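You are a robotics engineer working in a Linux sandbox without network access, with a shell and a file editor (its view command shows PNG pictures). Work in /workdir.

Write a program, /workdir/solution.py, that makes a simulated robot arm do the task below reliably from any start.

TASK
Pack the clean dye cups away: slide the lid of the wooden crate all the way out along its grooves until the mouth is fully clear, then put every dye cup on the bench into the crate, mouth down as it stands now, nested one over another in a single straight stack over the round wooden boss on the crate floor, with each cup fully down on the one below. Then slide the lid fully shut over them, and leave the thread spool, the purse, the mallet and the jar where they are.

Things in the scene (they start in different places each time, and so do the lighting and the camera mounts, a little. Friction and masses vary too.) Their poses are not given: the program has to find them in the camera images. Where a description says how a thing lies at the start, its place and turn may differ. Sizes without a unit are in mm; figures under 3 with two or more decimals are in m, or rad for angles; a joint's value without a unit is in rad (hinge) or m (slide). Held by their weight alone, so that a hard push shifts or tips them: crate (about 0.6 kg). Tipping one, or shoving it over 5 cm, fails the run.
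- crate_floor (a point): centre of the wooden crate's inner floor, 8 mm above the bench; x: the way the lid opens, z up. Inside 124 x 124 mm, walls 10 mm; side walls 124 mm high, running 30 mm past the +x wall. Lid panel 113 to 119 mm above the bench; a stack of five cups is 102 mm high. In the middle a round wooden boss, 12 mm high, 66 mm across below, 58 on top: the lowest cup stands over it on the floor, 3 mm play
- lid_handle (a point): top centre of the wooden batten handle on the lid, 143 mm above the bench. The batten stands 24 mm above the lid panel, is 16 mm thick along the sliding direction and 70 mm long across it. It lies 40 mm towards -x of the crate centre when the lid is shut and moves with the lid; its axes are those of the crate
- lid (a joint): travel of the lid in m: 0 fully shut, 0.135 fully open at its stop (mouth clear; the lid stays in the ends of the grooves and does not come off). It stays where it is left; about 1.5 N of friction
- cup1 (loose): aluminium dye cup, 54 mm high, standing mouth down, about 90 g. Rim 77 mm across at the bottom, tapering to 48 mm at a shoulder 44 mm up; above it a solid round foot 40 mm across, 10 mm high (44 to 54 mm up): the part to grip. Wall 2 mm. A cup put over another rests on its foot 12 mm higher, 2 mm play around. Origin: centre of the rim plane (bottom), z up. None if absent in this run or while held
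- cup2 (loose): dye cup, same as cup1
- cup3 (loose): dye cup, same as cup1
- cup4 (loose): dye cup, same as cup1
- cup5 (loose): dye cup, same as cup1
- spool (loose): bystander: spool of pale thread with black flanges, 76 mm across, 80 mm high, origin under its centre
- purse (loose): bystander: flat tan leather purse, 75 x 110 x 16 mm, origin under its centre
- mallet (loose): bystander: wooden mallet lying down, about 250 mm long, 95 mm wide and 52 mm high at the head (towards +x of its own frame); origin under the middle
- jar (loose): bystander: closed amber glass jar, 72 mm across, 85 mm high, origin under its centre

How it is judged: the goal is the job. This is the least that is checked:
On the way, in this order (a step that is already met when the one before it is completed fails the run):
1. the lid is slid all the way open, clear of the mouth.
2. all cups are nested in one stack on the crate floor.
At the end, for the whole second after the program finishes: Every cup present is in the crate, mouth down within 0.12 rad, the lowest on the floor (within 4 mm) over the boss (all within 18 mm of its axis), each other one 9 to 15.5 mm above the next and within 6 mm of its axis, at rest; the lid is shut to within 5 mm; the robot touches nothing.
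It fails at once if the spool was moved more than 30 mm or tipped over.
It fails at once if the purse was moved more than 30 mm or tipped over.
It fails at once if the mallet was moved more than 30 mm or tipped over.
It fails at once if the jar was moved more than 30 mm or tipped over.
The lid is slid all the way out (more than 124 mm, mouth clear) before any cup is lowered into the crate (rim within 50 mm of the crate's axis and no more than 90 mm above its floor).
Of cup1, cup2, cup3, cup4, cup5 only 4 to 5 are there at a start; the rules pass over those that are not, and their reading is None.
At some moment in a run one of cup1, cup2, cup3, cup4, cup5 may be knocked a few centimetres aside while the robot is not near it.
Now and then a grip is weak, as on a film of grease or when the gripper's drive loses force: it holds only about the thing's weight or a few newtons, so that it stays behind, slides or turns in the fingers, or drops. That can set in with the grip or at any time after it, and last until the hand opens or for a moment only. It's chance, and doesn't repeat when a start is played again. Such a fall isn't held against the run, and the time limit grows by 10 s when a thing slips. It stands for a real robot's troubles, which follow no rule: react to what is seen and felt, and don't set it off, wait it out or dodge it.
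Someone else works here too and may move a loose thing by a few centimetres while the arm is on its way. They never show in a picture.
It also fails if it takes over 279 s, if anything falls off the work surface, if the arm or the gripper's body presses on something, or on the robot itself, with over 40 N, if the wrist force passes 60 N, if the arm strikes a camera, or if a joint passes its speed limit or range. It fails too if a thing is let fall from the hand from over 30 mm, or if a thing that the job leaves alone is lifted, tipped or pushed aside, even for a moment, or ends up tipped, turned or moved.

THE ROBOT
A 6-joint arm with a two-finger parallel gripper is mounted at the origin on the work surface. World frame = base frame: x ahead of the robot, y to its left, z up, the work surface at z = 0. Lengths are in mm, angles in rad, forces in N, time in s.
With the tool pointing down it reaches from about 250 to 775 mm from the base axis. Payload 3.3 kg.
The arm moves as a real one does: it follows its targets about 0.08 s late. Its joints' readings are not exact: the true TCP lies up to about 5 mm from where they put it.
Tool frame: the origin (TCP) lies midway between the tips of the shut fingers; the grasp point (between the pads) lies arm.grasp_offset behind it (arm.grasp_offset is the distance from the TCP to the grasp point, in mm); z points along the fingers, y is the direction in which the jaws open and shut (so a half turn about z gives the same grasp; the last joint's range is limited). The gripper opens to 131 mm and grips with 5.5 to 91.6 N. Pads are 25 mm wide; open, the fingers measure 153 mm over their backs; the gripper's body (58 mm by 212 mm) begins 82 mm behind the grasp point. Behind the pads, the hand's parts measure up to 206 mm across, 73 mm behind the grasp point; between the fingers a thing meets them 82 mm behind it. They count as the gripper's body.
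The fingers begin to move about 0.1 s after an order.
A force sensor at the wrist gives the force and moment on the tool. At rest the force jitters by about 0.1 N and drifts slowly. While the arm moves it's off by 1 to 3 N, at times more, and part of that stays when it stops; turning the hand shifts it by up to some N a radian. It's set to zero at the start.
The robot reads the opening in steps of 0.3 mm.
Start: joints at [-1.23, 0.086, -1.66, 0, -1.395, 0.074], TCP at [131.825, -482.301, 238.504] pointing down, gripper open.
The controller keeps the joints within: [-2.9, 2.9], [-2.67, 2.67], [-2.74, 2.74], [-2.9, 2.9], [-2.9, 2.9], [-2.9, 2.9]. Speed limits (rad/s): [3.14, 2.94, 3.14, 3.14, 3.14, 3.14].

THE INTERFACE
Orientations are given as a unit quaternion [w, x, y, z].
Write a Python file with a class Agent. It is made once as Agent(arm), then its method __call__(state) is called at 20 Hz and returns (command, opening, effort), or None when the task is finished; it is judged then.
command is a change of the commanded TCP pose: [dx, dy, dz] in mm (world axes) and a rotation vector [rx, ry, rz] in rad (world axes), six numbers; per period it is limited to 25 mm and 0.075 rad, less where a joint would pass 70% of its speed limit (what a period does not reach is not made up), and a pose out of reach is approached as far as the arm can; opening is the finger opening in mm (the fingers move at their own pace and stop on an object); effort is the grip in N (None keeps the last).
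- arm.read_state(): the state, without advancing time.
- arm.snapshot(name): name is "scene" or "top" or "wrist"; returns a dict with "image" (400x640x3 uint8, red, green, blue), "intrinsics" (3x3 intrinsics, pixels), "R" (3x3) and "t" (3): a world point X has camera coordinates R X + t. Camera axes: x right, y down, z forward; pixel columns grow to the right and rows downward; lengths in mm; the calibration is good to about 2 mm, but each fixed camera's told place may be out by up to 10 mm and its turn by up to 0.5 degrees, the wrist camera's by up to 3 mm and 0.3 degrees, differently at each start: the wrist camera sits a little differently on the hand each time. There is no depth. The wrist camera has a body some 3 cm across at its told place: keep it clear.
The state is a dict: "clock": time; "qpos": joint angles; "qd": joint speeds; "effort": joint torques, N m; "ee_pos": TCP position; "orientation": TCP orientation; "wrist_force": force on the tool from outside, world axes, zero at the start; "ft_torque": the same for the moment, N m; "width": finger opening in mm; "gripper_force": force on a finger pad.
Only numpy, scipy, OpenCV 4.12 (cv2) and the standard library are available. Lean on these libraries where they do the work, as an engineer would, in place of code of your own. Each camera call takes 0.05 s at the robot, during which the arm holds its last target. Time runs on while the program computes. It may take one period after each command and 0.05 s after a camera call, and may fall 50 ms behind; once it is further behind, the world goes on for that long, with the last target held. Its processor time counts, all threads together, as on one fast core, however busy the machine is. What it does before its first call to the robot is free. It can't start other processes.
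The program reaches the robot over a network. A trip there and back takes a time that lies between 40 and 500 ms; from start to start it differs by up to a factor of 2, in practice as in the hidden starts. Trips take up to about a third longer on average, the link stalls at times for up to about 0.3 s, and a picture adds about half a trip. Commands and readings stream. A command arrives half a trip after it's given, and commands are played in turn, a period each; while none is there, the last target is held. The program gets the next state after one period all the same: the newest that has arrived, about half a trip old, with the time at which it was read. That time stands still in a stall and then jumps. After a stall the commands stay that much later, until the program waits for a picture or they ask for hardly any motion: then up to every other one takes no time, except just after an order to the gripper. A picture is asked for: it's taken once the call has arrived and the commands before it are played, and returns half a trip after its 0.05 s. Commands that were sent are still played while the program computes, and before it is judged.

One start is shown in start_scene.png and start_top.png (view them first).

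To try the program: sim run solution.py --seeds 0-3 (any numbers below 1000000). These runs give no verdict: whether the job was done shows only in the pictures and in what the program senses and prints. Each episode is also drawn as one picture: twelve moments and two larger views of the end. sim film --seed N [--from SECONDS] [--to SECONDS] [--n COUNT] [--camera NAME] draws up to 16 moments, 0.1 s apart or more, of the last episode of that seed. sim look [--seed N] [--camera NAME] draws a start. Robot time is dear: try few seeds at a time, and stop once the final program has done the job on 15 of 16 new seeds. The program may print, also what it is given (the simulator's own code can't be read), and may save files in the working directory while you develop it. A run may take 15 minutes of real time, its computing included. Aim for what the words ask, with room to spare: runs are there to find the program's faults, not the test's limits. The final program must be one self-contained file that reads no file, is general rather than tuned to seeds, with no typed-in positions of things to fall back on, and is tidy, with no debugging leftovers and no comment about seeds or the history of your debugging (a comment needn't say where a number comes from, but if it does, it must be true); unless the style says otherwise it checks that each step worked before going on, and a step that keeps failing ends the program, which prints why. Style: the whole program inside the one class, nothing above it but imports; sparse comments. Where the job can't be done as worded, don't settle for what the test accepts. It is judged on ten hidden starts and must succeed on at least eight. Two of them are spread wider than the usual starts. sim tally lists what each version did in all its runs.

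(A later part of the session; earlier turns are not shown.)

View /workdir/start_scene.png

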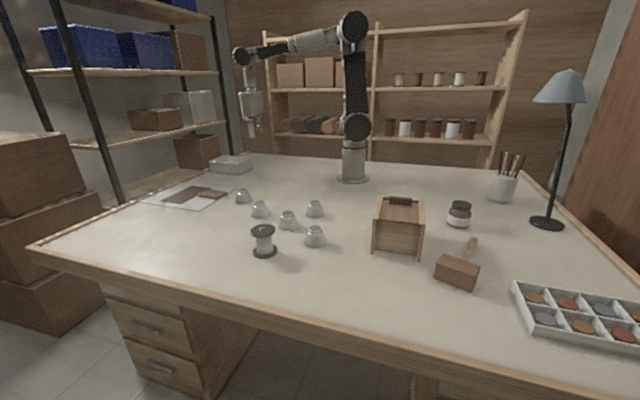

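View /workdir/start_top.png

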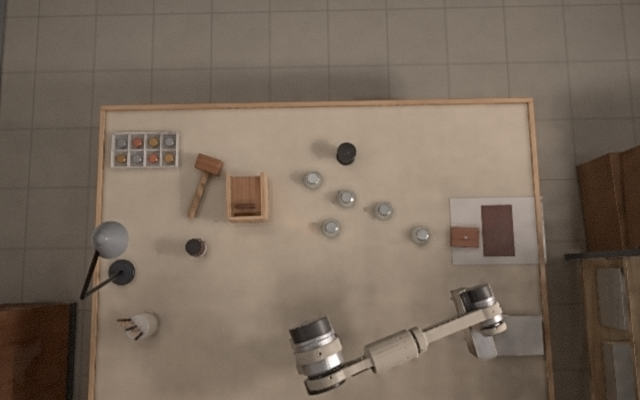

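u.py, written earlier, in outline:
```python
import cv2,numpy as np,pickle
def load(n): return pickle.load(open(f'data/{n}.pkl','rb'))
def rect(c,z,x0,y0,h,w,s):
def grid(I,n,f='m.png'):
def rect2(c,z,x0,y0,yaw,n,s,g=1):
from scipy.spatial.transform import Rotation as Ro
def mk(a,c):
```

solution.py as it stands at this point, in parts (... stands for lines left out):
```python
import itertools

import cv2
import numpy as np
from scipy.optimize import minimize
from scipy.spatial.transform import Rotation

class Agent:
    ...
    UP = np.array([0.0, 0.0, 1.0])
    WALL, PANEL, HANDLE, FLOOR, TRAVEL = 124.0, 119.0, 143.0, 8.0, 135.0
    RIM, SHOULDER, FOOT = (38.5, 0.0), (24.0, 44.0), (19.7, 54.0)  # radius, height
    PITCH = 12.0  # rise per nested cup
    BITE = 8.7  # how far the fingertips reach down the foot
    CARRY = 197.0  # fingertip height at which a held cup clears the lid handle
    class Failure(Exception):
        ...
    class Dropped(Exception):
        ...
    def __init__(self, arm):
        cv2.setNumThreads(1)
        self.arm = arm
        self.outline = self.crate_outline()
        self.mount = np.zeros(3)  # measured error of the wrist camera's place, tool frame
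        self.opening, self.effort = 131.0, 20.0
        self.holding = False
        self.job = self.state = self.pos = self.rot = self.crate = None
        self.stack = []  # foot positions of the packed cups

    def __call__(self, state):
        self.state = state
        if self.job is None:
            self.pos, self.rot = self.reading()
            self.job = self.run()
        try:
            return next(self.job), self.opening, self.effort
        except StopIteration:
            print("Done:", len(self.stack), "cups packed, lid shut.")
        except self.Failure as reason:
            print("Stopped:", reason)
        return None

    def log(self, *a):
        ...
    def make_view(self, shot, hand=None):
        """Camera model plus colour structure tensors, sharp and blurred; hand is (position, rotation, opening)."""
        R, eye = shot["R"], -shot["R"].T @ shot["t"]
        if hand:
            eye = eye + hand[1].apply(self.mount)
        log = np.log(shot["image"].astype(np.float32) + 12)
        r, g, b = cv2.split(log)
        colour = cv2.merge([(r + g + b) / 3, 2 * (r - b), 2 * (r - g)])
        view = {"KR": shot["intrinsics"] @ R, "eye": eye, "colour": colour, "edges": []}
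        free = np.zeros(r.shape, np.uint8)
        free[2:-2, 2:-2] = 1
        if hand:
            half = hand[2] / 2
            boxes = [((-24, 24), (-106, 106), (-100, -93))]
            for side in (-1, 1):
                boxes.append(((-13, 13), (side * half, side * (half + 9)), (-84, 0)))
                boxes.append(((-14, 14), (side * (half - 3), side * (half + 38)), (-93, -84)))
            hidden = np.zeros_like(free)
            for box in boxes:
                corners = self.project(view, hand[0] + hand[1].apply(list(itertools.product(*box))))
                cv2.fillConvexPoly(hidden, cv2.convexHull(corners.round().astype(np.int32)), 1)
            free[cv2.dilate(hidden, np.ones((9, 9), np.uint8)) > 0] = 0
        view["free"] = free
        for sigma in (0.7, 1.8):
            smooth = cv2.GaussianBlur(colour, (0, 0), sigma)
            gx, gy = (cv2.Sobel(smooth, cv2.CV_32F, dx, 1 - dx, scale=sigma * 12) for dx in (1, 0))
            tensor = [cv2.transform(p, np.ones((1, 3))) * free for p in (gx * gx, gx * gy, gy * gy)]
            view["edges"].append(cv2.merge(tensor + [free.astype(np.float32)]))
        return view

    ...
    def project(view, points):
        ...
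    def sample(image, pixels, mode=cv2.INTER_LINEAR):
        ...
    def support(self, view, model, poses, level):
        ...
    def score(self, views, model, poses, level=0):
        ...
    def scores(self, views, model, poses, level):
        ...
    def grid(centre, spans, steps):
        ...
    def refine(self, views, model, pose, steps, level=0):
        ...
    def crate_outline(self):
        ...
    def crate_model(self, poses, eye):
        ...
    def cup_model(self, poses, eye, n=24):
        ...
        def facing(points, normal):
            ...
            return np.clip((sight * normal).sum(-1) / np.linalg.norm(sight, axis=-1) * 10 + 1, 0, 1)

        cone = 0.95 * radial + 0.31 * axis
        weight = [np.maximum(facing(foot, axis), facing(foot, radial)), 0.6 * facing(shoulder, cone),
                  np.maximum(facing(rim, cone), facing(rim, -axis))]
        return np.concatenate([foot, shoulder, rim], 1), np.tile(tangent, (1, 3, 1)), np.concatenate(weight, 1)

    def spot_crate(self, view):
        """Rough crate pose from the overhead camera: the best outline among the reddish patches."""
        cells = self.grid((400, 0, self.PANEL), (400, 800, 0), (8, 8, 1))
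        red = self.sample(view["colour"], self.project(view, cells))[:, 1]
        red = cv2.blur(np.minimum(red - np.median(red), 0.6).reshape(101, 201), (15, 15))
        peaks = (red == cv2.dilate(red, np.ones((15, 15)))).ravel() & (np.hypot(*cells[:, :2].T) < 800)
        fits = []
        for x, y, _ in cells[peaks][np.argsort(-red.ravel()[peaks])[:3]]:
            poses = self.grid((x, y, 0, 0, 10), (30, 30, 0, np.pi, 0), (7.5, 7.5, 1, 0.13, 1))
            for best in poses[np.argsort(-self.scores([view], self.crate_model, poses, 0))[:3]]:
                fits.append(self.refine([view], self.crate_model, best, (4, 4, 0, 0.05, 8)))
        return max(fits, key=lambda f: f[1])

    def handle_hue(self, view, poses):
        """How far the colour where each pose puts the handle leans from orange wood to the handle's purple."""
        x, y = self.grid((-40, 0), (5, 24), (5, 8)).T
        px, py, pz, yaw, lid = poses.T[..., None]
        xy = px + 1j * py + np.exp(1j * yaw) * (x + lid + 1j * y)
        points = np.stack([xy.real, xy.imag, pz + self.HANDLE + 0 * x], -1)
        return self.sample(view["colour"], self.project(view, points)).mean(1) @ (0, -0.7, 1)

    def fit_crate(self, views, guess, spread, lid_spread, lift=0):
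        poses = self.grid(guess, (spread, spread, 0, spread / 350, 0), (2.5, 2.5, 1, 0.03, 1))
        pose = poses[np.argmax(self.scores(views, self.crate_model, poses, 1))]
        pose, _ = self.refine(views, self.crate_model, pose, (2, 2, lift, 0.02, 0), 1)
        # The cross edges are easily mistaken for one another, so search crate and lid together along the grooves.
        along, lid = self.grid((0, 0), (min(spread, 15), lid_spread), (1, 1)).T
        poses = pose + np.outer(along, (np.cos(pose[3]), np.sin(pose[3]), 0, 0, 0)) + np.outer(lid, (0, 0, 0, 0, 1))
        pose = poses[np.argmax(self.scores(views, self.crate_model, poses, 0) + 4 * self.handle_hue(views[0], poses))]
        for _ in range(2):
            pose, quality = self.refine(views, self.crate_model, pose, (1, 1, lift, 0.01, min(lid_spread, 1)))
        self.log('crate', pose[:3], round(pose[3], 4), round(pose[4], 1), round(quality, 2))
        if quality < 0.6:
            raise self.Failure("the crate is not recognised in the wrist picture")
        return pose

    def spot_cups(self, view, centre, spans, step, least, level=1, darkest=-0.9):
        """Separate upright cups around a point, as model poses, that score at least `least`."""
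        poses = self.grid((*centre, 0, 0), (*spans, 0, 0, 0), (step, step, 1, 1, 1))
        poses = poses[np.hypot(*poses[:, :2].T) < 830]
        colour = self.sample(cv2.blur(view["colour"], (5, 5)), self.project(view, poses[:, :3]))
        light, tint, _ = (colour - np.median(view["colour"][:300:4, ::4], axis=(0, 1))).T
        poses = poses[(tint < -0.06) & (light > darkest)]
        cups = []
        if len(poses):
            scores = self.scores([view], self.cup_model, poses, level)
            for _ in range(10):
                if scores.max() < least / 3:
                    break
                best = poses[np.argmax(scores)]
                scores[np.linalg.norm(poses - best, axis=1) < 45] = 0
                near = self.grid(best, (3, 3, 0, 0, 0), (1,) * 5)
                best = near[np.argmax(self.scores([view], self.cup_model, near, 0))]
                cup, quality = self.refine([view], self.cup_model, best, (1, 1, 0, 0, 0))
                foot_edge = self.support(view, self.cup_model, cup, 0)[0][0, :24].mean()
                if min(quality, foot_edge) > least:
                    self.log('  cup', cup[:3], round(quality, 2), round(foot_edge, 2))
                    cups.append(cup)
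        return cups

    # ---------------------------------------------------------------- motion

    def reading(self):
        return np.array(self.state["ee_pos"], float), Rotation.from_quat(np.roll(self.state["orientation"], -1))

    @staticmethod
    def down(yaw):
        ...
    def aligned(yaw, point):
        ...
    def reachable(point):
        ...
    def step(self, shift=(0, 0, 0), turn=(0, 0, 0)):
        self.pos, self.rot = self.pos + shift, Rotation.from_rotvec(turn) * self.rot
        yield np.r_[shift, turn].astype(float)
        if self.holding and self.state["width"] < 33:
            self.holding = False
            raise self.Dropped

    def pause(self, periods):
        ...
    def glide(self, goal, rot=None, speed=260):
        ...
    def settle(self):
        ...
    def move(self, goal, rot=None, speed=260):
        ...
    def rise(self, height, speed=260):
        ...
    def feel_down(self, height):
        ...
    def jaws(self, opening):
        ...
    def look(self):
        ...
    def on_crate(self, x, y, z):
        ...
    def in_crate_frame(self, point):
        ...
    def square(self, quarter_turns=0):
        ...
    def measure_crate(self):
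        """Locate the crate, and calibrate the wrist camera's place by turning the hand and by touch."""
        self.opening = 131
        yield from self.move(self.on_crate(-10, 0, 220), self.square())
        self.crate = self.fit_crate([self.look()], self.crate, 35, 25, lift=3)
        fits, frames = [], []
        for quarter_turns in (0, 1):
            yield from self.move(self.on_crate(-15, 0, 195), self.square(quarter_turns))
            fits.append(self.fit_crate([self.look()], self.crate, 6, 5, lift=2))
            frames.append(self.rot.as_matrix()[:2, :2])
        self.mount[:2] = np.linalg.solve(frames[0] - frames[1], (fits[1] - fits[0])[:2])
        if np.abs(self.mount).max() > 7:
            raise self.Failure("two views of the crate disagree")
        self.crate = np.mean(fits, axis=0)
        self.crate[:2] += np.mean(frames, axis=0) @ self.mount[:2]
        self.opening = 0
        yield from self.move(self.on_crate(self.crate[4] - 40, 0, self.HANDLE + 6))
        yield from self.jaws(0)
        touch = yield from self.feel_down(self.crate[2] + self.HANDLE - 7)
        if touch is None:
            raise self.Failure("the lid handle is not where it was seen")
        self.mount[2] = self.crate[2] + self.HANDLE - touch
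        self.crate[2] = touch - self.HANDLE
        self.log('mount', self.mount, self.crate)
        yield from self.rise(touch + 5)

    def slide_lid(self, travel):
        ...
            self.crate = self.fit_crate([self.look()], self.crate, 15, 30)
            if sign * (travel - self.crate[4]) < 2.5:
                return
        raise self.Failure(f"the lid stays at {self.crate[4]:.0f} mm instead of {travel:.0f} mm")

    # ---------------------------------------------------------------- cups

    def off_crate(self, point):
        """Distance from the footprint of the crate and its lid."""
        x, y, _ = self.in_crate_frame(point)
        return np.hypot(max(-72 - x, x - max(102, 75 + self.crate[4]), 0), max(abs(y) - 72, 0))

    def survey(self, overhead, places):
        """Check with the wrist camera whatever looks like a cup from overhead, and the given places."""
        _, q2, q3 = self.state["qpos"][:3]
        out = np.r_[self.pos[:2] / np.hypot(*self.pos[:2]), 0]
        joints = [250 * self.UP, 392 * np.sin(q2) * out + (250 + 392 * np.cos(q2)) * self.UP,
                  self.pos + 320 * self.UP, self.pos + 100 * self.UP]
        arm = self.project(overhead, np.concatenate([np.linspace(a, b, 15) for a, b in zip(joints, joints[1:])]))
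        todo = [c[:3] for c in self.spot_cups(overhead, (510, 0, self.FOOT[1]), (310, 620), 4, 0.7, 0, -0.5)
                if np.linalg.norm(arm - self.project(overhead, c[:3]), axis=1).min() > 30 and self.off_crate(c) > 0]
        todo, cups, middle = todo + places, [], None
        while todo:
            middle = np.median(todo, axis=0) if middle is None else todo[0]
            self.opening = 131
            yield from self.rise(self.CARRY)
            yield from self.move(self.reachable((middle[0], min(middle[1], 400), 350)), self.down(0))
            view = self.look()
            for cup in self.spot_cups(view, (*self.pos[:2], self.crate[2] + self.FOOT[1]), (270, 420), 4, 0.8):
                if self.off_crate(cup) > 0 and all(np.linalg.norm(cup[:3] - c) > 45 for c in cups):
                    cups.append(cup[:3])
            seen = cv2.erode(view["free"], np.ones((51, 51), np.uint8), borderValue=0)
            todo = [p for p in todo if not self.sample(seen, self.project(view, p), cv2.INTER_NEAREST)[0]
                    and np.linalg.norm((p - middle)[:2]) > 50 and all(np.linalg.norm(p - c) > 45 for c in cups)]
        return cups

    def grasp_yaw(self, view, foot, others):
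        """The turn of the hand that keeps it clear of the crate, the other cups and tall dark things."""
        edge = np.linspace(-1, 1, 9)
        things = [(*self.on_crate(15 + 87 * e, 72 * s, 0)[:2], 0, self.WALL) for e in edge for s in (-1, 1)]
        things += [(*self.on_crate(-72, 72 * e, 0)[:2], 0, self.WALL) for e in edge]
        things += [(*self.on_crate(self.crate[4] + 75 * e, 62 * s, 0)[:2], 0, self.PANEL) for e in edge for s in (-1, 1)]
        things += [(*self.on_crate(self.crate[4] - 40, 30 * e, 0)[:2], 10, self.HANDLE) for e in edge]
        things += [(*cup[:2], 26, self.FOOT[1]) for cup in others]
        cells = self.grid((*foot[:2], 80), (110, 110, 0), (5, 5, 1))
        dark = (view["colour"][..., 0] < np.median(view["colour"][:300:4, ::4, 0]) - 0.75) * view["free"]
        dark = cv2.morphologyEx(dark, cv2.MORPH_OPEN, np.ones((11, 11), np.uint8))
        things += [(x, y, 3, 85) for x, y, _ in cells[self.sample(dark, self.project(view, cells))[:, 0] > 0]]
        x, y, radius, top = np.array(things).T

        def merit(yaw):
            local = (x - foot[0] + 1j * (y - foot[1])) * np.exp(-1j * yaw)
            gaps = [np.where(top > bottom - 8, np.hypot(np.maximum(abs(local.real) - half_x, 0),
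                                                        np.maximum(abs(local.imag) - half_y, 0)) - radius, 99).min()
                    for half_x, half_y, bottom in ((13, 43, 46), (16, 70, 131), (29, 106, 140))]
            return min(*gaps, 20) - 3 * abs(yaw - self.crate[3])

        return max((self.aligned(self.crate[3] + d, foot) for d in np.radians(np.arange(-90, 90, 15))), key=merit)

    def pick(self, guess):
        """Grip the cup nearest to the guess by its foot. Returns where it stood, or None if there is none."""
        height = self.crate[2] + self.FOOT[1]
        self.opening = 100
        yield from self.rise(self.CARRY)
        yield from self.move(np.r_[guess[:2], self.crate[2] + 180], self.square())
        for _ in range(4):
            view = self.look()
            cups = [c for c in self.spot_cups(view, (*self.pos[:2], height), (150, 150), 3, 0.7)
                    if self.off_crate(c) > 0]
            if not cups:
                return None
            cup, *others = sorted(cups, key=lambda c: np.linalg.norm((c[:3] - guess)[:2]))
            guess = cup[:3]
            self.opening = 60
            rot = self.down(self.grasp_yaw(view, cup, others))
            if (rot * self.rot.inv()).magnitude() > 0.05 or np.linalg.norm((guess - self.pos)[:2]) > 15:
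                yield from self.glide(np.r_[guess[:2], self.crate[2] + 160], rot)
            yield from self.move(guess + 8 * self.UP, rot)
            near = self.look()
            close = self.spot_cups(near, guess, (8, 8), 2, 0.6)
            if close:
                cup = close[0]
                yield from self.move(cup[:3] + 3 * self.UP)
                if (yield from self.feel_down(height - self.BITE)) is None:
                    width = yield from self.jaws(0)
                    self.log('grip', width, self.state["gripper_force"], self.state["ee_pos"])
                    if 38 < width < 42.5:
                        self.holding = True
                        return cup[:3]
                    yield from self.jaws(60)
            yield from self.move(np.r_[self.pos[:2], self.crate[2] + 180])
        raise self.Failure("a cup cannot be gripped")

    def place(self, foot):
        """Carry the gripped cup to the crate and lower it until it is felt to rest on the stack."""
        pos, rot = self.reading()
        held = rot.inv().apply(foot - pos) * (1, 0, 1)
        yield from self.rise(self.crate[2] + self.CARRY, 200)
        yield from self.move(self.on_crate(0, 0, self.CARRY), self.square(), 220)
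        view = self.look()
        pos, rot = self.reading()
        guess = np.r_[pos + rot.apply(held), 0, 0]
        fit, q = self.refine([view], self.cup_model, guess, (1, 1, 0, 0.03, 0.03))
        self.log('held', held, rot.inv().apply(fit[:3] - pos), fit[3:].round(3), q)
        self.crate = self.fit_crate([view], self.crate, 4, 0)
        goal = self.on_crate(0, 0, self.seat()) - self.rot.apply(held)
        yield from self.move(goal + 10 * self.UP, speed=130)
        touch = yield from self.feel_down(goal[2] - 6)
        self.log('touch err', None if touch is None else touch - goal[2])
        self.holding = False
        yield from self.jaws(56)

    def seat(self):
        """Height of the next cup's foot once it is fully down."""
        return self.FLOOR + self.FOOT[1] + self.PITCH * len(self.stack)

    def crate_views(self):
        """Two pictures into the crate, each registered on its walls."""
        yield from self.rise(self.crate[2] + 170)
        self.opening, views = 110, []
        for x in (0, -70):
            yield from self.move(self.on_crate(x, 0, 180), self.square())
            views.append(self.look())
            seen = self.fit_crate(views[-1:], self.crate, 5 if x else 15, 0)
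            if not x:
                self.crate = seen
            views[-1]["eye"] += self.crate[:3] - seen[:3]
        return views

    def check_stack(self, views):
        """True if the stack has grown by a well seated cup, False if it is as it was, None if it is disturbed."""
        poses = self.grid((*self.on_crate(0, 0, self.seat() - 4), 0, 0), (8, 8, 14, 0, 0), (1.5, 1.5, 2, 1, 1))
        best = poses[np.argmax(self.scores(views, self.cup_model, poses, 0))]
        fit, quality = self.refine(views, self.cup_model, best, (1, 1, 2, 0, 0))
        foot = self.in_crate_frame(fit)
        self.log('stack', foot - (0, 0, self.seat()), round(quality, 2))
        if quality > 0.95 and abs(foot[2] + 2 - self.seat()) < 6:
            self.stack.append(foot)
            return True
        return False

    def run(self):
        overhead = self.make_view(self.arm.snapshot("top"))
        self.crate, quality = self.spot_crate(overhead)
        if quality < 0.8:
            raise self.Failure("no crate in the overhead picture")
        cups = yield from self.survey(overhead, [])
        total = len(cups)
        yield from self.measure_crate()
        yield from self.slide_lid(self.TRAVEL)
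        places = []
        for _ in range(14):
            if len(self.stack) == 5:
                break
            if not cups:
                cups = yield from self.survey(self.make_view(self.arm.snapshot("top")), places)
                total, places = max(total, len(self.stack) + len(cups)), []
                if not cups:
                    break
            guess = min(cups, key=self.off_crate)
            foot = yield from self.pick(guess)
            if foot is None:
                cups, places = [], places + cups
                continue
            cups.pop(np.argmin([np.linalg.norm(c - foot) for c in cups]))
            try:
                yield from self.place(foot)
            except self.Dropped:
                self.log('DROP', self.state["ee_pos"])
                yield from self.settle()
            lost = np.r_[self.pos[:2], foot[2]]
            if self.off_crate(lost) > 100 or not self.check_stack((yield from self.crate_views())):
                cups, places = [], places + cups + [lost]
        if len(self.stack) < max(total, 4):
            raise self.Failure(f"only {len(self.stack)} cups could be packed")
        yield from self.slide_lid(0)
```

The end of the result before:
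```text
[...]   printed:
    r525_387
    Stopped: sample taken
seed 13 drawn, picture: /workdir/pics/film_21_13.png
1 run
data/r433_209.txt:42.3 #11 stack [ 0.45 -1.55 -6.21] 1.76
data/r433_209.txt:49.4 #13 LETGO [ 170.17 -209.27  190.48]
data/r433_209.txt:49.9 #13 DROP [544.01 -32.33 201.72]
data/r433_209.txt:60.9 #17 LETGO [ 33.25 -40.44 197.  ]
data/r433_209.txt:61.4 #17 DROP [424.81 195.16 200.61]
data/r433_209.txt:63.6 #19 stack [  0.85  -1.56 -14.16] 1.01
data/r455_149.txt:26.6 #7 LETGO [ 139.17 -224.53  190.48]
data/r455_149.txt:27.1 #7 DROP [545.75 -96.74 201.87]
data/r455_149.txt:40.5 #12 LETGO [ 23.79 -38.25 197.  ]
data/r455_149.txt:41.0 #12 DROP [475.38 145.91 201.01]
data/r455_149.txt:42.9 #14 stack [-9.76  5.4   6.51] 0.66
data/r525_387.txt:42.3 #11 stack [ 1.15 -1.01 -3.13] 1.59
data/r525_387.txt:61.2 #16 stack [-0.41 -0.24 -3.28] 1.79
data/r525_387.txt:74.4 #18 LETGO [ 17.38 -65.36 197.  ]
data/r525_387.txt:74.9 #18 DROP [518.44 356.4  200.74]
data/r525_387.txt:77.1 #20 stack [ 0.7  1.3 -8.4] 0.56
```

```bash
cd /workdir; python3 -c "
from u import *
I=[]
for n,ids in (('r455_149',(9,13,14)),('r433_209',(15,18,19)),('r525_387',(16,19,20))):
  P,L=load(n);I+=[P[i]['image'] for i in ids]
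grid(I,3)"; grep -A12 -m1 DROP data/r433_209.txt data/r455_149.txt -h
```

View /workdir/m.png

```text
49.9 #13 DROP [544.01 -32.33 201.72]
50.2 #14   cup [427.19 210.82  54.  ] 1.75 1.87
50.2 #14   cup [ 659.92 -275.6    54.  ] 0.91 0.98
50.2 #14   cup [ 533.2  -223.76   54.  ] 0.86 0.78
50.2 #14   cup [ 493.55 -357.54   54.  ] 0.8 0.73
50.2 #14   cup [606.72 120.47  54.  ] 0.76 0.93
52.7 #15   cup [ 660.46 -283.98   56.87] 1.31 1.43
52.7 #15   cup [ 496.2  -368.39   56.87] 1.26 1.62
52.7 #15   cup [ 538.02 -233.54   56.87] 1.2 1.44
52.7 #15   cup [552.34 -47.65  56.87] 1.24 1.49
54.9 #16   cup [554.79 -47.22  56.87] 1.29 1.45
56.1 #17   cup [553.55 -47.62  56.87] 1.1 1.08
58.3 #17 grip 39.19799999999999 20.00008463859558 [553.46 -47.47  48.37]
--
27.1 #7 DROP [545.75 -96.74 201.87]
27.4 #8   cup [ 453.27 -464.34   54.  ] 1.24 1.61
27.4 #8   cup [ 386.69 -208.42   54.  ] 1.15 1.3
27.4 #8   cup [ 520.18 -361.14   54.  ] 1.11 1.1
29.6 #9   cup [ 470.26 -461.17   56.95] 1.53 1.78
29.6 #9   cup [ 538.84 -359.09   56.95] 1.48 1.92
29.6 #9   cup [ 548.02 -116.33   56.95] 1.54 1.75
29.6 #9   cup [ 536.64 -211.32   56.95] 1.41 1.62
29.6 #9   cup [ 402.35 -207.52   56.95] 1.29 1.44
31.4 #10   cup [ 536.82 -358.55   56.95] 1.59 1.85
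31.4 #10   cup [ 535.23 -211.51   56.95] 1.48 1.59
31.4 #10   cup [ 469.13 -461.84   56.95] 1.45 1.67
31.4 #10   cup [ 545.44 -117.99   56.95] 1.27 1.37
```

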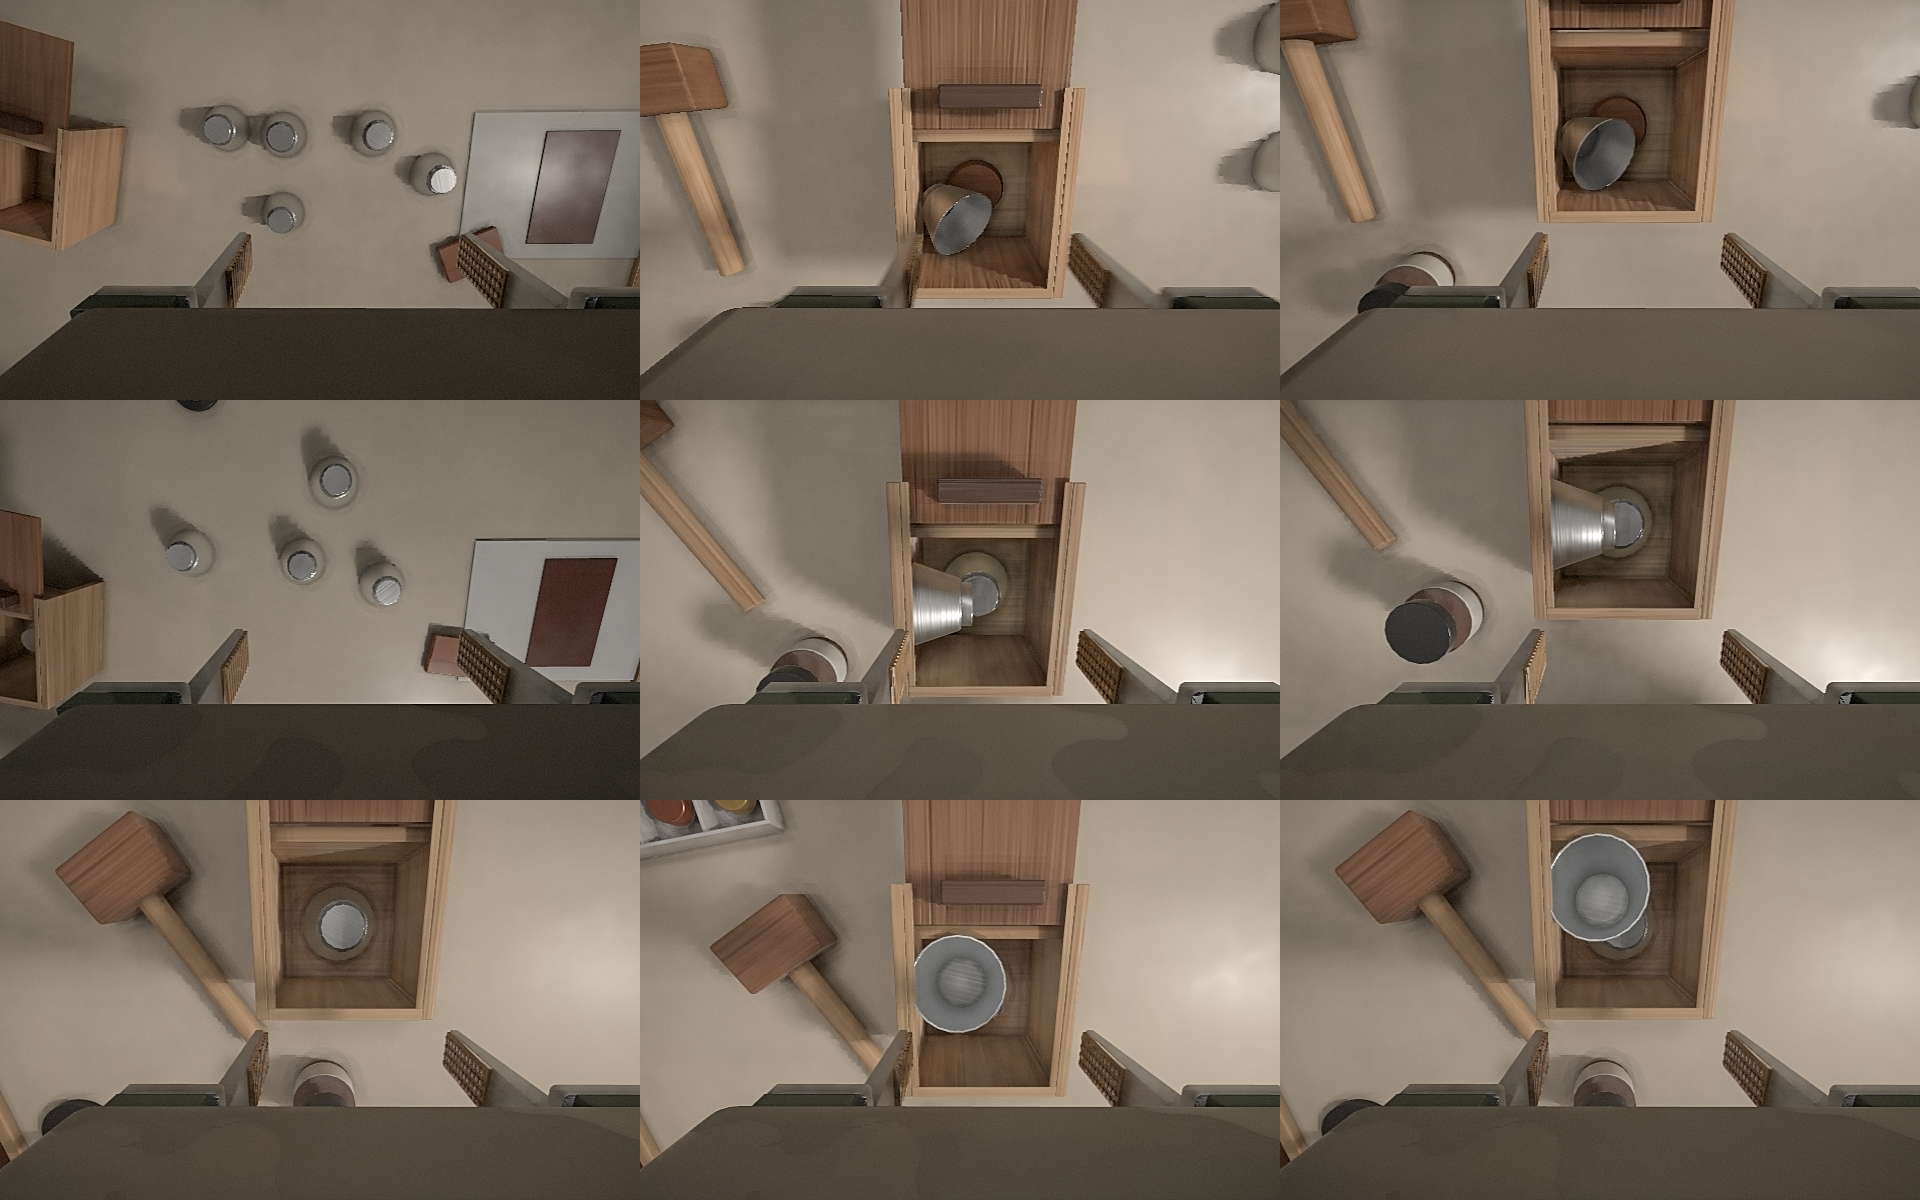

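```bash
cd /workdir; python3 - <<'E'
s=open('solution.py').read()
def rep(a,b):
    global s
    assert s.count(a)==1,(a,s.count(a)); s=s.replace(a,b)
rep('''    def spot_crate(''','''    def lying_model(self, poses, eye):
        """A cup on its side, with the cone's two outlines. Pose: centre of the foot's top face, its heading."""
        heading = np.c_[np.cos(poses[:, 3]), np.sin(poses[:, 3]), np.zeros(len(poses))]
        tilt = (np.pi / 2 + self.TAPER) * np.cross(self.UP, heading)
        parts = [self.cup_model(np.c_[poses[:, :3], tilt[:, :2]], eye)]
        axis = np.cos(self.TAPER) * heading - np.sin(self.TAPER) * self.UP
        apex = poses[:, :3] + (self.RIM[0] / np.tan(self.TAPER) - self.FOOT[1]) * axis
        along = ((eye - apex) * axis).sum(1, keepdims=True)
        across = eye - apex - along * axis
        distance = np.linalg.norm(across, axis=1, keepdims=True)
        cos = np.clip(-np.tan(self.TAPER) * along / distance, -1, 1)
        for side in (-1, 1):
            radial = (cos * across + side * np.sqrt(1 - cos ** 2) * np.cross(axis, across)) / distance
            line = (np.tan(self.TAPER) * radial - axis)[:, None]
            points = apex[:, None] + np.linspace(76, 114, 10)[:, None] * line
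            parts.append((points, line + 0 * points, np.ones(points.shape[:2])))
        return [np.concatenate(p, 1) for p in zip(*parts)]

    def spot_crate(''')
rep('''    PITCH =''','''    TAPER = np.arctan(14.5 / 44)
    PITCH =''')
rep('''    # ---------------------------------------------------------------- motion''','''    def spot_lying(self, view, centre, span, step):
        """The best fit of a cup on its side around a point, or None."""
        poses = self.grid((*centre[:2], self.crate[2] + 19.7, 0), (span, span, 0, np.pi), (step, step, 1, 0.21))
        middle = poses[:, :3] + np.c_[-35 * np.cos(poses[:, 3]), -35 * np.sin(poses[:, 3]), 12 + 0 * poses[:, 3]]
        colour = self.sample(cv2.blur(view["colour"], (13, 13)), self.project(view, middle))
        light, tint, _ = (colour - np.median(view["colour"][:300:4, ::4], axis=(0, 1))).T
        poses = poses[(tint < -0.04) & (light > -0.75)]
        if not len(poses):
            return None
        starts = poses[np.argsort(-self.scores([view], self.lying_model, poses, 1))[:12]]
        starts = [self.refine([view], self.lying_model, p, (2, 2, 0, 0.1), 1)[0] for p in starts]
        cup, quality = max((self.refine([view], self.lying_model, p, (1, 1, 0, 0.04)) for p in starts), key=lambda f: f[1])
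        self.log('lying', cup, round(quality, 2), len(poses))
        return cup if quality > 0.9 else None

    # ---------------------------------------------------------------- motion''')
open('solution.py','w').write(s)
E
cat > t11.py <<'E'
from u import *
from solution import Agent
import time
a=Agent(None);I=[]
P,L=load('r551_212');Q,_=load('r455_149')
for c,ctr in ((P[8],(650,60)),(P[9],(600,60)),(P[11],(584,100)),(P[12],(584,100)),(Q[9],(500,-250)),(P[1],(650,-100))):
    a.mount=c['mount'];a.crate=c['crate'];v=mk(a,c);S=[];a.log=lambda *x:S.append(x);t=time.time()
    a.spot_lying(v,ctr,220,5);print(S,time.time()-t);I.append(draw(a,c,v,[(a.lying_model,S[0][1])]))
grid(I,3)
E
python3 t11.py
```

View /workdir/m.png

```text
[('lying', array([602.34,  33.99,  22.94,   1.63]), np.float64(1.14), 47420)] 1.262070894241333
[('lying', array([601.  ,  36.17,  22.94,   1.68]), np.float64(0.86), 32347)] 0.9933338165283203
[('lying', array([597.49,  31.82,  22.94,   1.65]), np.float64(1.33), 9493)] 0.6910145282745361
[('lying', array([599.68,  32.19,  22.94,   1.66]), np.float64(1.25), 11068)] 0.7077558040618896
[('lying', array([560.66, -63.29,  22.65,   1.3 ]), np.float64(0.78), 20806)] 0.8247268199920654
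[('lying', array([611.25,  17.82,  19.7 ,   1.62]), np.float64(0.77), 15044)] 0.7059774398803711
```

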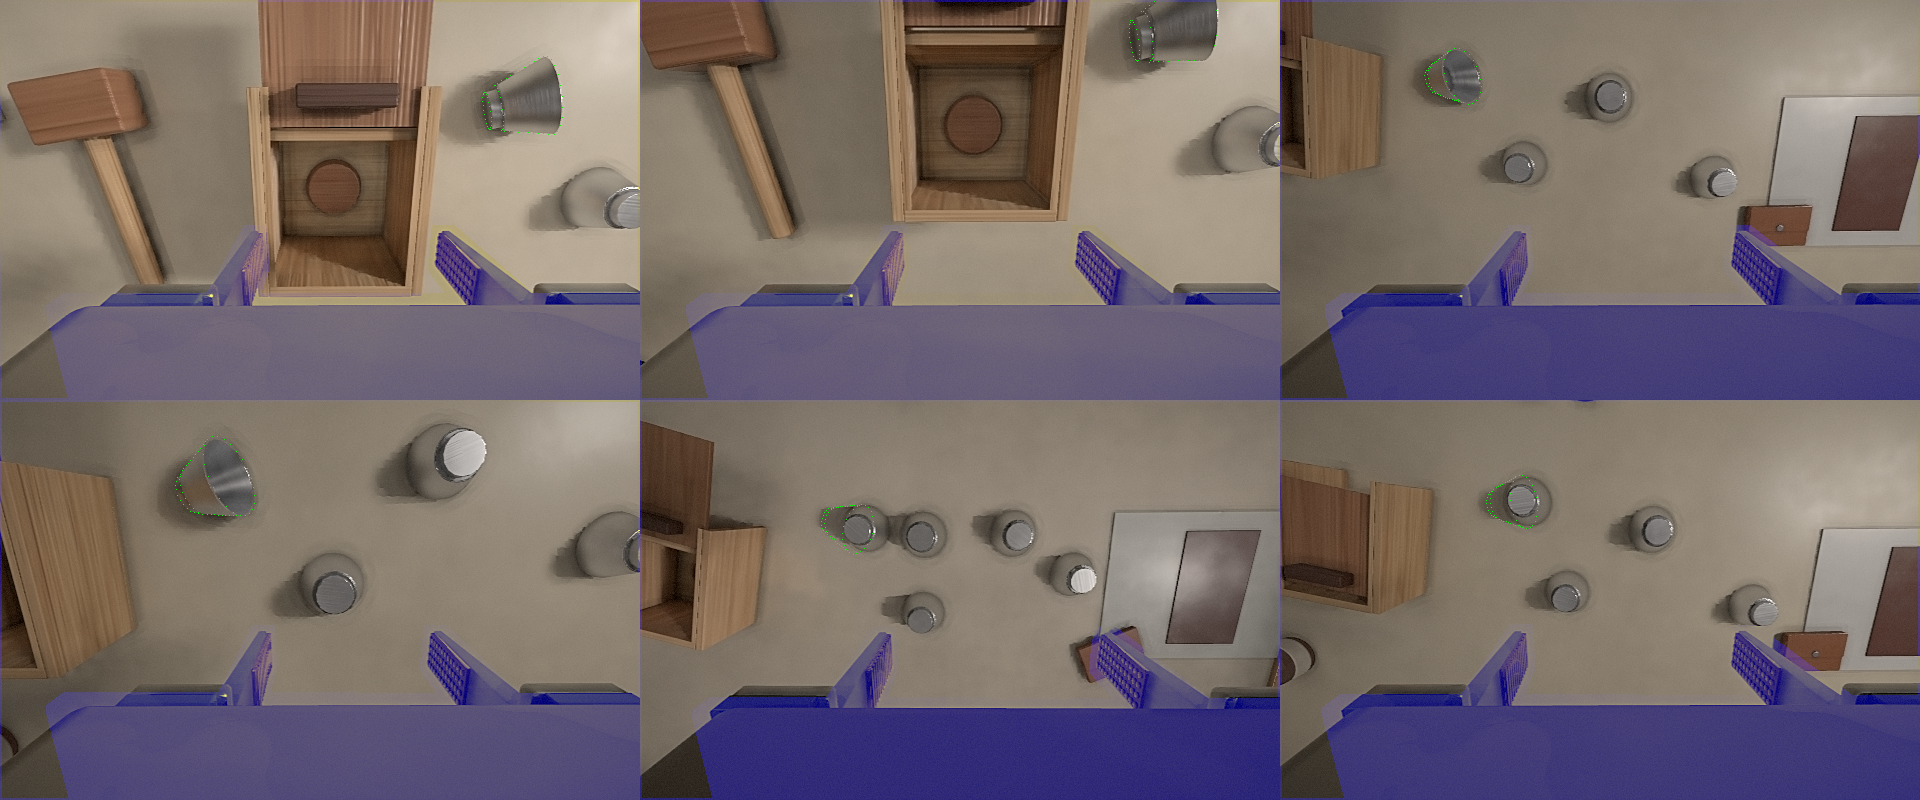

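```bash
cd /workdir; python3 - <<'E'
s=open('solution.py').read()
def rep(a,b):
    global s
    assert s.count(a)==1,(a,s.count(a)); s=s.replace(a,b)
rep('''centre, span, step):
        """The best fit of a cup on its side around a point, or None."""''','''centre, span, step, upright=()):
        """The best fit of a cup on its side around a point, away from the upright ones, or None."""''')
rep('''        poses = poses[(tint < -0.04) & (light > -0.75)]
''','''        apart = np.all([np.linalg.norm((middle - c)[:, :2], axis=1) > 55 for c in upright], axis=0)
        poses = poses[(tint < -0.04) & (light > -0.75) & apart]
''')
s=s[:s.index('    def off_crate(')]+'''    def off_crate(self, point):
        """Shortest horizontal step from the footprint of the crate and its lid to a point."""
        x, y, _ = self.in_crate_frame(point)
        nearest = self.on_crate(np.clip(x, -72, max(102, 75 + self.crate[4])), np.clip(y, -72, 72), 0)
        return np.r_[point[:2] - nearest[:2], 0]

    def crate_gap(self, point):
        return np.linalg.norm(self.off_crate(point))

    def cups_in(self, view, spans, step, least):
        """Foot positions of the upright cups on the bench below the hand."""
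        cups = self.spot_cups(view, (*self.pos[:2], self.crate[2] + self.FOOT[1]), spans, step, least)
        return [cup for cup in cups if self.crate_gap(cup) > 1]

    def survey(self, overhead, places, expected):
        """Check the given places and whatever looks like a cup from overhead with the wrist camera.

        Returns the upright cups and, if there are fewer than expected, any cup seen lying on its side."""
        lean = self.state["qpos"][1]
        outward = np.r_[self.pos[:2] / np.hypot(*self.pos[:2]), 0]
        joints = [250 * self.UP, 392 * np.sin(lean) * outward + (250 + 392 * np.cos(lean)) * self.UP,
                  self.pos + 320 * self.UP, self.pos + 100 * self.UP]
        arm = self.project(overhead, np.concatenate([np.linspace(a, b, 15) for a, b in zip(joints, joints[1:])]))
        todo = places + [c for c in self.spot_cups(overhead, (510, 0, self.FOOT[1]), (310, 620), 4, 0.7, 0, -0.5)
                         if np.linalg.norm(arm - self.project(overhead, c), axis=1).min() > 30 and self.crate_gap(c) > 1]
        if not todo:
            return [], None
        cups, aim = [], np.median(todo, axis=0)
        anchor = places[0] if places else aim
        extra = [anchor + offset for offset in ((0, 0, 0), (0, -150, 0), (0, 150, 0), (-120, 0, 0), (120, 0, 0))]
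        self.opening = 131
        yield from self.rise(self.CARRY)
        while True:
            yield from self.move(self.reachable((aim[0], min(aim[1], 400), 350)), self.down(0))
            view = self.look()
            for cup in self.cups_in(view, (270, 420), 4, 0.8):
                if all(np.linalg.norm(cup - c) > 60 for c in cups):
                    cups.append(cup)
            seen = cv2.erode(view["free"], np.ones((51, 51), np.uint8), borderValue=0)
            todo = [p for p in todo if not self.sample(seen, self.project(view, p), cv2.INTER_NEAREST)[0]
                    and all(np.linalg.norm((p - c)[:2]) > 45 for c in cups + [aim])]
            if todo:
                aim = todo[0]
            elif len(cups) >= expected or not extra:
                return cups, None
            else:
                lying = self.spot_lying(view, anchor, 240, 5, cups) if places else None
                if lying is not None:
                    return cups, lying
                aim = extra.pop(0)

    def obstacles(self, view, centre, others):
        """Rows of x, y, radius, height for the crate, the other cups and tall dark things (spool, jar)."""
        edge, lid = np.linspace(-1, 1, 9), self.crate[4]
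        things = [(*self.on_crate(15 + 87 * e, 72 * s, 0)[:2], 0, self.WALL) for e in edge for s in (-1, 1)]
        things += [(*self.on_crate(-72, 72 * e, 0)[:2], 0, self.WALL) for e in edge]
        things += [(*self.on_crate(lid + 75 * e, 62 * s, 0)[:2], 0, self.PANEL) for e in edge for s in (-1, 1)]
        things += [(*self.on_crate(lid - 40, 30 * e, 0)[:2], 10, self.HANDLE) for e in edge]
        things += [(*cup[:2], 26, self.FOOT[1]) for cup in others]
        cells = self.grid((*centre[:2], 80), (110, 110, 0), (5, 5, 1))
        cells = cells[np.linalg.norm((cells - centre)[:, :2], axis=1) > 32]
        dark = (view["colour"][..., 0] < view["bench"][0] - 0.75) * view["free"]
        dark = cv2.morphologyEx(dark, cv2.MORPH_OPEN, np.ones((11, 11), np.uint8))
        things += [(x, y, 3, 85) for x, y, _ in cells[self.sample(dark, self.project(view, cells))[:, 0] > 0]]
        return np.array(things)

    @staticmethod
    def clearance(things, tip, yaw, opening):
        """Smallest gap between the things and the fingers, their carriages or the body of a downward hand."""
        x, y, radius, top = things.T
        local = (x - tip[0] + 1j * (y - tip[1])) * np.exp(-1j * yaw)
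        gaps = []
        for half_x, half_y, above in ((13, opening / 2 + 13, 0), (16, opening / 2 + 40, 84), (29, 106, 93)):
            gap = np.hypot(np.maximum(abs(local.real) - half_x, 0), np.maximum(abs(local.imag) - half_y, 0)) - radius
            gaps.append(np.where(top > tip[2] + above - 8, gap, np.inf).min())
        return min(gaps)

    def grasp_turn(self, view, foot, others):
        """The hand's turn for a cup: clear of its neighbours, the camera not over the crate, otherwise square."""
        things, square = self.obstacles(view, foot, others), self.aligned(self.crate[3], self.crate)
        camera = self.rot.inv().apply(view["eye"] - self.pos)

        def merit(yaw):
            blind = self.crate_gap(foot + self.down(yaw).apply(camera)) < 5
            return min(self.clearance(things, foot - 12 * self.UP, yaw, 60), 20) - 3 * abs(yaw - square) - 4 * blind

        yaws = square + np.radians(np.arange(-90, 91, 15))
        return self.down(max(yaws[abs(yaws - np.arctan2(foot[1], foot[0])) < 2.5], key=merit))

    def pick(self, guess):
        """Grip the cup nearest to the guess by its foot. Returns where it stood, or None if there is none."""
        bite = self.BITE
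        self.opening = 100
        yield from self.rise(self.CARRY)
        yield from self.move(self.reachable((*guess[:2], self.crate[2] + 180)), self.square())
        for _ in range(4):
            view = self.look()
            cups = self.cups_in(view, (150, 150), 3, 0.7)
            if not cups:
                return None
            guess, *others = sorted(cups, key=lambda c: np.linalg.norm((c - guess)[:2]))
            self.opening = 60
            rot = self.grasp_turn(view, guess, others)
            if (rot * self.rot.inv()).magnitude() > 0.05 or np.linalg.norm((guess - self.pos)[:2]) > 15:
                yield from self.glide(np.r_[guess[:2], self.crate[2] + 160], rot)
            yield from self.move(guess + 8 * self.UP, rot)
            for foot in self.cups_in(self.look(), (8, 8), 2, 0.6)[:1]:
                yield from self.move(foot + 3 * self.UP)
                if (yield from self.feel_down(foot[2] - bite)) is None:
                    width = yield from self.jaws(0)
                    self.log('grip', width, self.state["gripper_force"], self.state["ee_pos"])
                    if 38 < width < 42.5:
                        self.holding = True
                        return foot
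                    bite += -2 if width > 40 else 2
                    yield from self.jaws(60)
            yield from self.rise(self.crate[2] + 180)
            self.opening = 100
            yield from self.settle()
        raise self.Failure("a cup cannot be gripped")

    def seat(self):
        """Height of the next cup's foot once it is fully down."""
        return self.FLOOR + self.FOOT[1] + self.PITCH * self.packed

    def place(self, foot):
        """Carry the gripped cup to the crate and lower it until it is felt to rest on the stack."""
        pos, rot = self.reading()
        held = rot.inv().apply(foot - pos) * (1, 0, 1)
        gap = self.crate_gap(foot)
        if gap < 45:
            yield from self.glide(self.pos + 3 * self.UP + self.off_crate(foot) * (45 / gap - 1), speed=50)
        yield from self.rise(self.crate[2] + self.CARRY, 200)
        yield from self.move(self.on_crate(0, 0, self.CARRY), self.square(), 380)
        self.crate = self.fit_crate(self.look(), self.crate, 8, 0)
        goal = self.on_crate(0, 0, self.seat()) - self.rot.apply(held)
        yield from self.move(goal + 11 * self.UP, speed=130)
        touch = yield from self.feel_down(goal[2] - 6)
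        self.log('touch err', None if touch is None else touch - goal[2])
        self.holding = False
        yield from self.jaws(56)

    def stack_grew(self):
        """Triangulate the top cup from two pictures, each registered on the crate's walls."""
        yield from self.rise(self.crate[2] + 170)
        self.opening, views = 110, []
        for shift in ((0, 0, 0), (-30, -np.copysign(120, self.crate[1]), 0)):
            yield from self.move(self.on_crate(0, 0, 185) + shift, self.square())
            view = self.look()
            seen = self.fit_crate(view, self.crate, 3 if views else 15, 0)
            if not views:
                self.crate = seen
            view["eye"] += self.crate[:3] - seen[:3]
            views.append(view)
        poses = self.grid((*self.on_crate(0, 0, self.seat() - 4), 0, 0), (8, 8, 14, 0, 0), (1.5, 1.5, 2, 1, 1))
        best = poses[np.argmax(self.scores(views, self.cup_model, poses, 0))]
        fit, quality = self.refine(views, self.cup_model, best, (1, 1, 2, 0, 0))
        x, y, z = self.in_crate_frame(fit)
        self.log('stack', np.array([x, y, z - self.seat()]), round(quality, 2))
        return quality > 0.9 and -7 < z - self.seat() < 5 and np.hypot(x, y) < 9

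    def stand_up(self, cup, spot):
        """Pinch a lying cup by its cone, swing it nearly upright over a free spot and let it settle there."""
        azimuth = np.arctan2(cup[1], cup[0])
        self.opening = 110
        yield from self.move(self.reachable((*cup[:2], self.crate[2] + 180)), self.down(azimuth))
        view = self.look()
        cup = self.spot_lying(view, cup, 60, 3)
        if cup is None:
            return
        # The camera has to end up on top; where the wrist cannot turn that far, the cup is first only turned round.
        turn = np.angle(np.exp(1j * (cup[3] - azimuth)))
        reverse = abs(turn) > 2.5
        yaw = azimuth + turn - reverse * np.copysign(np.pi, turn)
        tip = np.r_[cup[:2] - 3 * np.array([np.cos(cup[3]), np.sin(cup[3])]), self.crate[2] + 10]
        if self.clearance(self.obstacles(view, tip, []), tip, yaw, 72) < 3:
            raise self.Failure("a fallen cup lies where the hand cannot get at it")
        self.opening = 72
        yield from self.glide(tip + 160 * self.UP, self.down(yaw))
        yield from self.move(tip + 45 * self.UP)
        if (yield from self.feel_down(tip[2])) is None and (yield from self.jaws(0)) > 38:
            self.holding = True
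            self.log('pinch', self.state["width"], reverse)
            azimuth = np.arctan2(spot[1], spot[0])
            heading = azimuth + np.copysign(1.2, np.arctan2(self.crate[1], self.crate[0]) - azimuth)
            yield from self.rise(self.crate[2] + 170, 150)
            yield from self.glide(np.r_[spot[:2], self.pos[2]], self.down(azimuth))
            if reverse:
                yield from self.glide(self.pos, self.down(2 * azimuth - heading))
            else:
                yield from self.glide(self.pos, self.down(heading))
                swing = Rotation.from_rotvec(1.4 * np.array([np.sin(heading), -np.cos(heading), 0]))
                for part in (0.5, 1):
                    yield from self.glide(self.pos - 25 * self.UP, swing ** part * self.down(heading))
            yield from self.move(np.r_[spot[:2], self.crate[2] + (45 if reverse else 75)], speed=100)
            yield from self.feel_down(self.crate[2] + (6 if reverse else 42))
            self.log('set down', self.state["width"], self.state["qpos"])
            self.holding = False
        yield from self.jaws(100 if self.opening == 0 else 72)

    def recover(self):
        """Bring the empty hand back up and pointing down, by way of small turns."""
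        yield from self.settle()
        yield from self.rise(self.crate[2] + 170)
        across = self.rot.apply((0, 1, 0))
        yield from self.glide(self.pos, self.down(np.arctan2(across[0], -across[1])))
        yield from self.move(self.pos, self.down(np.arctan2(self.pos[1], self.pos[0])))

    def pack(self, cups):
        total, places = max(len(cups), 4), []
        free_spot = min(cups, key=lambda c: np.linalg.norm(c - np.mean(cups, axis=0)))
        for _ in range(14):
            if self.packed == 5:
                return
            if not cups:
                overhead = self.make_view(self.arm.snapshot("top"))
                cups, lying = yield from self.survey(overhead, places, total - self.packed)
                total = max(total, self.packed + len(cups))
                if self.packed == total:
                    return
                if lying is None and self.packed + len(cups) < total:
                    raise self.Failure("a cup is neither seated on the stack nor to be found on the bench")
                places = [] if lying is None else [lying[:3]]
                if not cups:
                    with contextlib.suppress(self.Dropped):
                        yield from self.stand_up(lying, free_spot)
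                    yield from self.recover()
                    places.insert(0, np.r_[self.pos[:2], self.FOOT[1]])
                    continue
            foot = yield from self.pick(min(cups, key=self.crate_gap))
            if foot is None:
                cups, places = [], places + cups
                continue
            cups.pop(np.argmin([np.linalg.norm(c - foot) for c in cups]))
            with contextlib.suppress(self.Dropped):
                yield from self.place(foot)
            last = np.r_[self.pos[:2], foot[2]]
            if self.crate_gap(last) < 100 and (yield from self.stack_grew()):
                self.packed += 1
            else:
                print("A cup did not reach the stack; looking for it.")
                yield from self.settle()
                cups, places = [], [last] + places + cups
        raise self.Failure(f"only {self.packed} cups are packed after many tries")

    def run(self):
        overhead = self.make_view(self.arm.snapshot("top"))
        self.crate, quality = self.spot_crate(overhead)
        if quality < 0.8:
            raise self.Failure("no crate in the overhead picture")
        cups, _ = yield from self.survey(overhead, [], 4)
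        if not cups:
            raise self.Failure("no cups on the bench")
        yield from self.measure_crate()
        yield from self.slide_lid(self.TRAVEL)
        yield from self.pack(cups)
        yield from self.slide_lid(0)
'''
rep('import itertools','import contextlib\nimport itertools')
rep('self.stack = []  # foot positions of the packed cups','self.packed = 0')
rep('len(self.stack)','self.packed')
rep('cups.append(cup)\n        return cups','cups.append(cup[:3])\n        return cups')
rep('around a point, as model poses, that score','around a point, as foot positions, that score')
s=s.replace('np.median(view["colour"][:300:4, ::4], axis=(0, 1))','view["bench"]')
rep('"colour": colour, "edges": []}','"colour": colour, "edges": [],\n                "bench": np.median(colour[:300:4, ::4], axis=(0, 1))}')
s=s.replace('fit_crate([self.look()]','fit_crate(self.look()')
rep('def fit_crate(self, views, guess, spread, lid_spread, lift=0):\n','def fit_crate(self, view, guess, spread, lid_spread, lift=0):\n        """Crate pose within `spread` mm of the guess; the bench height is fitted only if `lift` is given."""\n        views = [view]\n')
rep('handle_hue(views[0]','handle_hue(view')
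rep('''            self.holding = False
            raise self.Dropped''','''            self.holding = False
            self.log('DROP', self.state["ee_pos"])
            raise self.Dropped''')
open('solution.py','w').write(s)
E
sed -i 's/len(s.stack)/s.packed/' drop.txt
cat > t.sh <<'E'
(cat solution.py wrap.txt; sed "s/PLAN/$2/" drop.txt) > devd.py; sim run devd.py --seeds $1
E
rm data/r*.txt; sh t.sh 10 "[(0,155),(1,2)]"; grep -vE " crate |contact" data/r*.txt
```

```text
seed 10: ran (145.62 s, 5.91 s of it while the program computed)
  peaks (forces smoothed over 0.04 s; joint_speed as a share of its limit): {'wrist_N': 18.13, 'joint_speed': 0.41}; upsets: ['cup2 knocked at 14.0 s']
  printed:
    r551_212
    A cup did not reach the stack; looking for it.
    Done: 4 cups packed, lid shut.
seed 10 drawn, picture: /workdir/pics/film_22_10.png
1 run
0.0 #0   cup [ 436.37 -412.5    54.  ] 1.3 1.73
0.0 #0   cup [ 567.11 -235.77   54.  ] 1.15 1.29
0.0 #0   cup [613.05 -34.73  54.  ] 1.09 1.12
0.0 #0   cup [464.   -92.98  54.  ] 0.98 0.99
0.0 #0   cup [ 193.23 -598.13   54.  ] 0.78 0.91
4.0 #1   cup [615.79 -32.44  54.  ] 1.42 1.64
4.0 #1   cup [ 571.75 -237.18   54.  ] 1.39 1.54
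4.0 #1   cup [465.79 -94.61  54.  ] 1.46 1.64
4.0 #1   cup [ 442.25 -415.61   54.  ] 1.28 1.51
12.2 #4 mount [ 1.43  2.16 -3.43] [553.2  209.37   3.23  -0.21  10.31]
22.5 #6   cup [664.15 -44.3   57.23] 1.41 1.42
24.5 #7   cup [664.82 -44.29  57.23] 1.33 1.63
26.7 #7 grip 39.19799999999999 20.000003278255463 [664.73 -44.6   48.75]
28.5 #7 LETGO [  87.2  -119.02  197.  ]
29.0 #7 DROP [564.38 180.73 202.45]
31.2 #9 stack [ -4.73   3.32 -19.4 ] 0.68
31.4 #10   cup [ 436.31 -412.36   54.  ] 1.31 1.72
31.4 #10   cup [ 567.26 -235.59   54.  ] 1.17 1.3
31.4 #10   cup [464.21 -92.06  54.  ] 1.03 1.12
34.6 #11   cup [466.11 -95.21  57.23] 1.57 1.76
34.6 #11   cup [ 572.65 -238.32   57.23] 1.42 1.47
34.6 #11   cup [ 442.68 -418.67   57.23] 1.36 1.6
34.6 #11 lying [553.71  -3.58  22.93   1.3 ] 1.19 1907
37.2 #12   cup [ 573.73 -237.89   57.23] 1.43 1.61
37.2 #12   cup [468.62 -95.58  57.23] 1.41 1.72
38.6 #13   cup [468.43 -95.38  57.23] 1.38 1.73
40.9 #13 grip 39.19799999999999 20.000109672546387 [468.34 -95.46  48.76]
47.1 #14 touch err 0.14138930619515122
50.5 #16 stack [ 0.87 -0.93 -1.61] 1.55
53.3 #17   cup [ 573.37 -238.39   57.23] 1.56 2.09
54.7 #18   cup [ 572.79 -238.63   57.23] 1.43 1.78
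57.0 #18 grip 39.19799999999999 20.000507533550262 [ 572.74 -238.69   48.73]
60.0 #18 LETGO [  0.25  -0.93 197.  ]
60.5 #19 DROP [553.15 209.15 201.08]
62.6 #21 stack [-0.22  1.67 -2.89] 1.81
66.5 #22   cup [ 441.8  -417.88   57.23] 1.47 1.78
67.9 #23   cup [ 440.92 -418.21   57.23] 1.49 1.8
70.2 #23 grip 39.19799999999999 20.000839233398438 [ 440.88 -418.37   48.75]
77.5 #24 touch err -0.19695886357393988
80.8 #26 stack [ 0.31 -0.36 -0.6 ] 1.81
83.4 #28   cup [545.31 222.42  57.23] 1.4 1.89
83.4 #28 lying [499.84 212.65  22.93  -3.12] 1.02 12170
86.3 #29 lying [452.51 239.79  22.93  -0.19] 0.79 4500
89.7 #31   cup [551.66 208.66  57.23] 1.42 1.87
89.7 #31 lying [556.87  -0.04  22.93   1.32] 1.09 9856
92.5 #32 lying [556.14  -3.08  22.93   1.32] 1.05 4812
100.8 #32 pinch 49.483999999999995 False
111.1 #32 set down 49.483999999999995 [-0.97  0.95 -1.48  1.31 -1.57 -2.45]
116.2 #33   cup [555.81 216.12  54.  ] 1.92 2.38
116.2 #33   cup [ 550.64 -251.32   54.  ] 0.98 1.33
118.6 #34   cup [543.9  231.42  57.23] 1.33 2.07
118.6 #34   cup [ 557.39 -253.91   57.23] 1.45 1.58
120.4 #35   cup [ 557.09 -253.98   57.23] 1.36 1.65
121.7 #36   cup [ 556.36 -254.54   57.23] 1.47 1.75
124.0 #36 grip 39.19799999999999 20.000042617321014 [ 556.25 -254.78   48.74]
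130.6 #37 touch err -0.20836737495048396
133.8 #39 stack [ 0.84 -0.14 -3.28] 1.71
```

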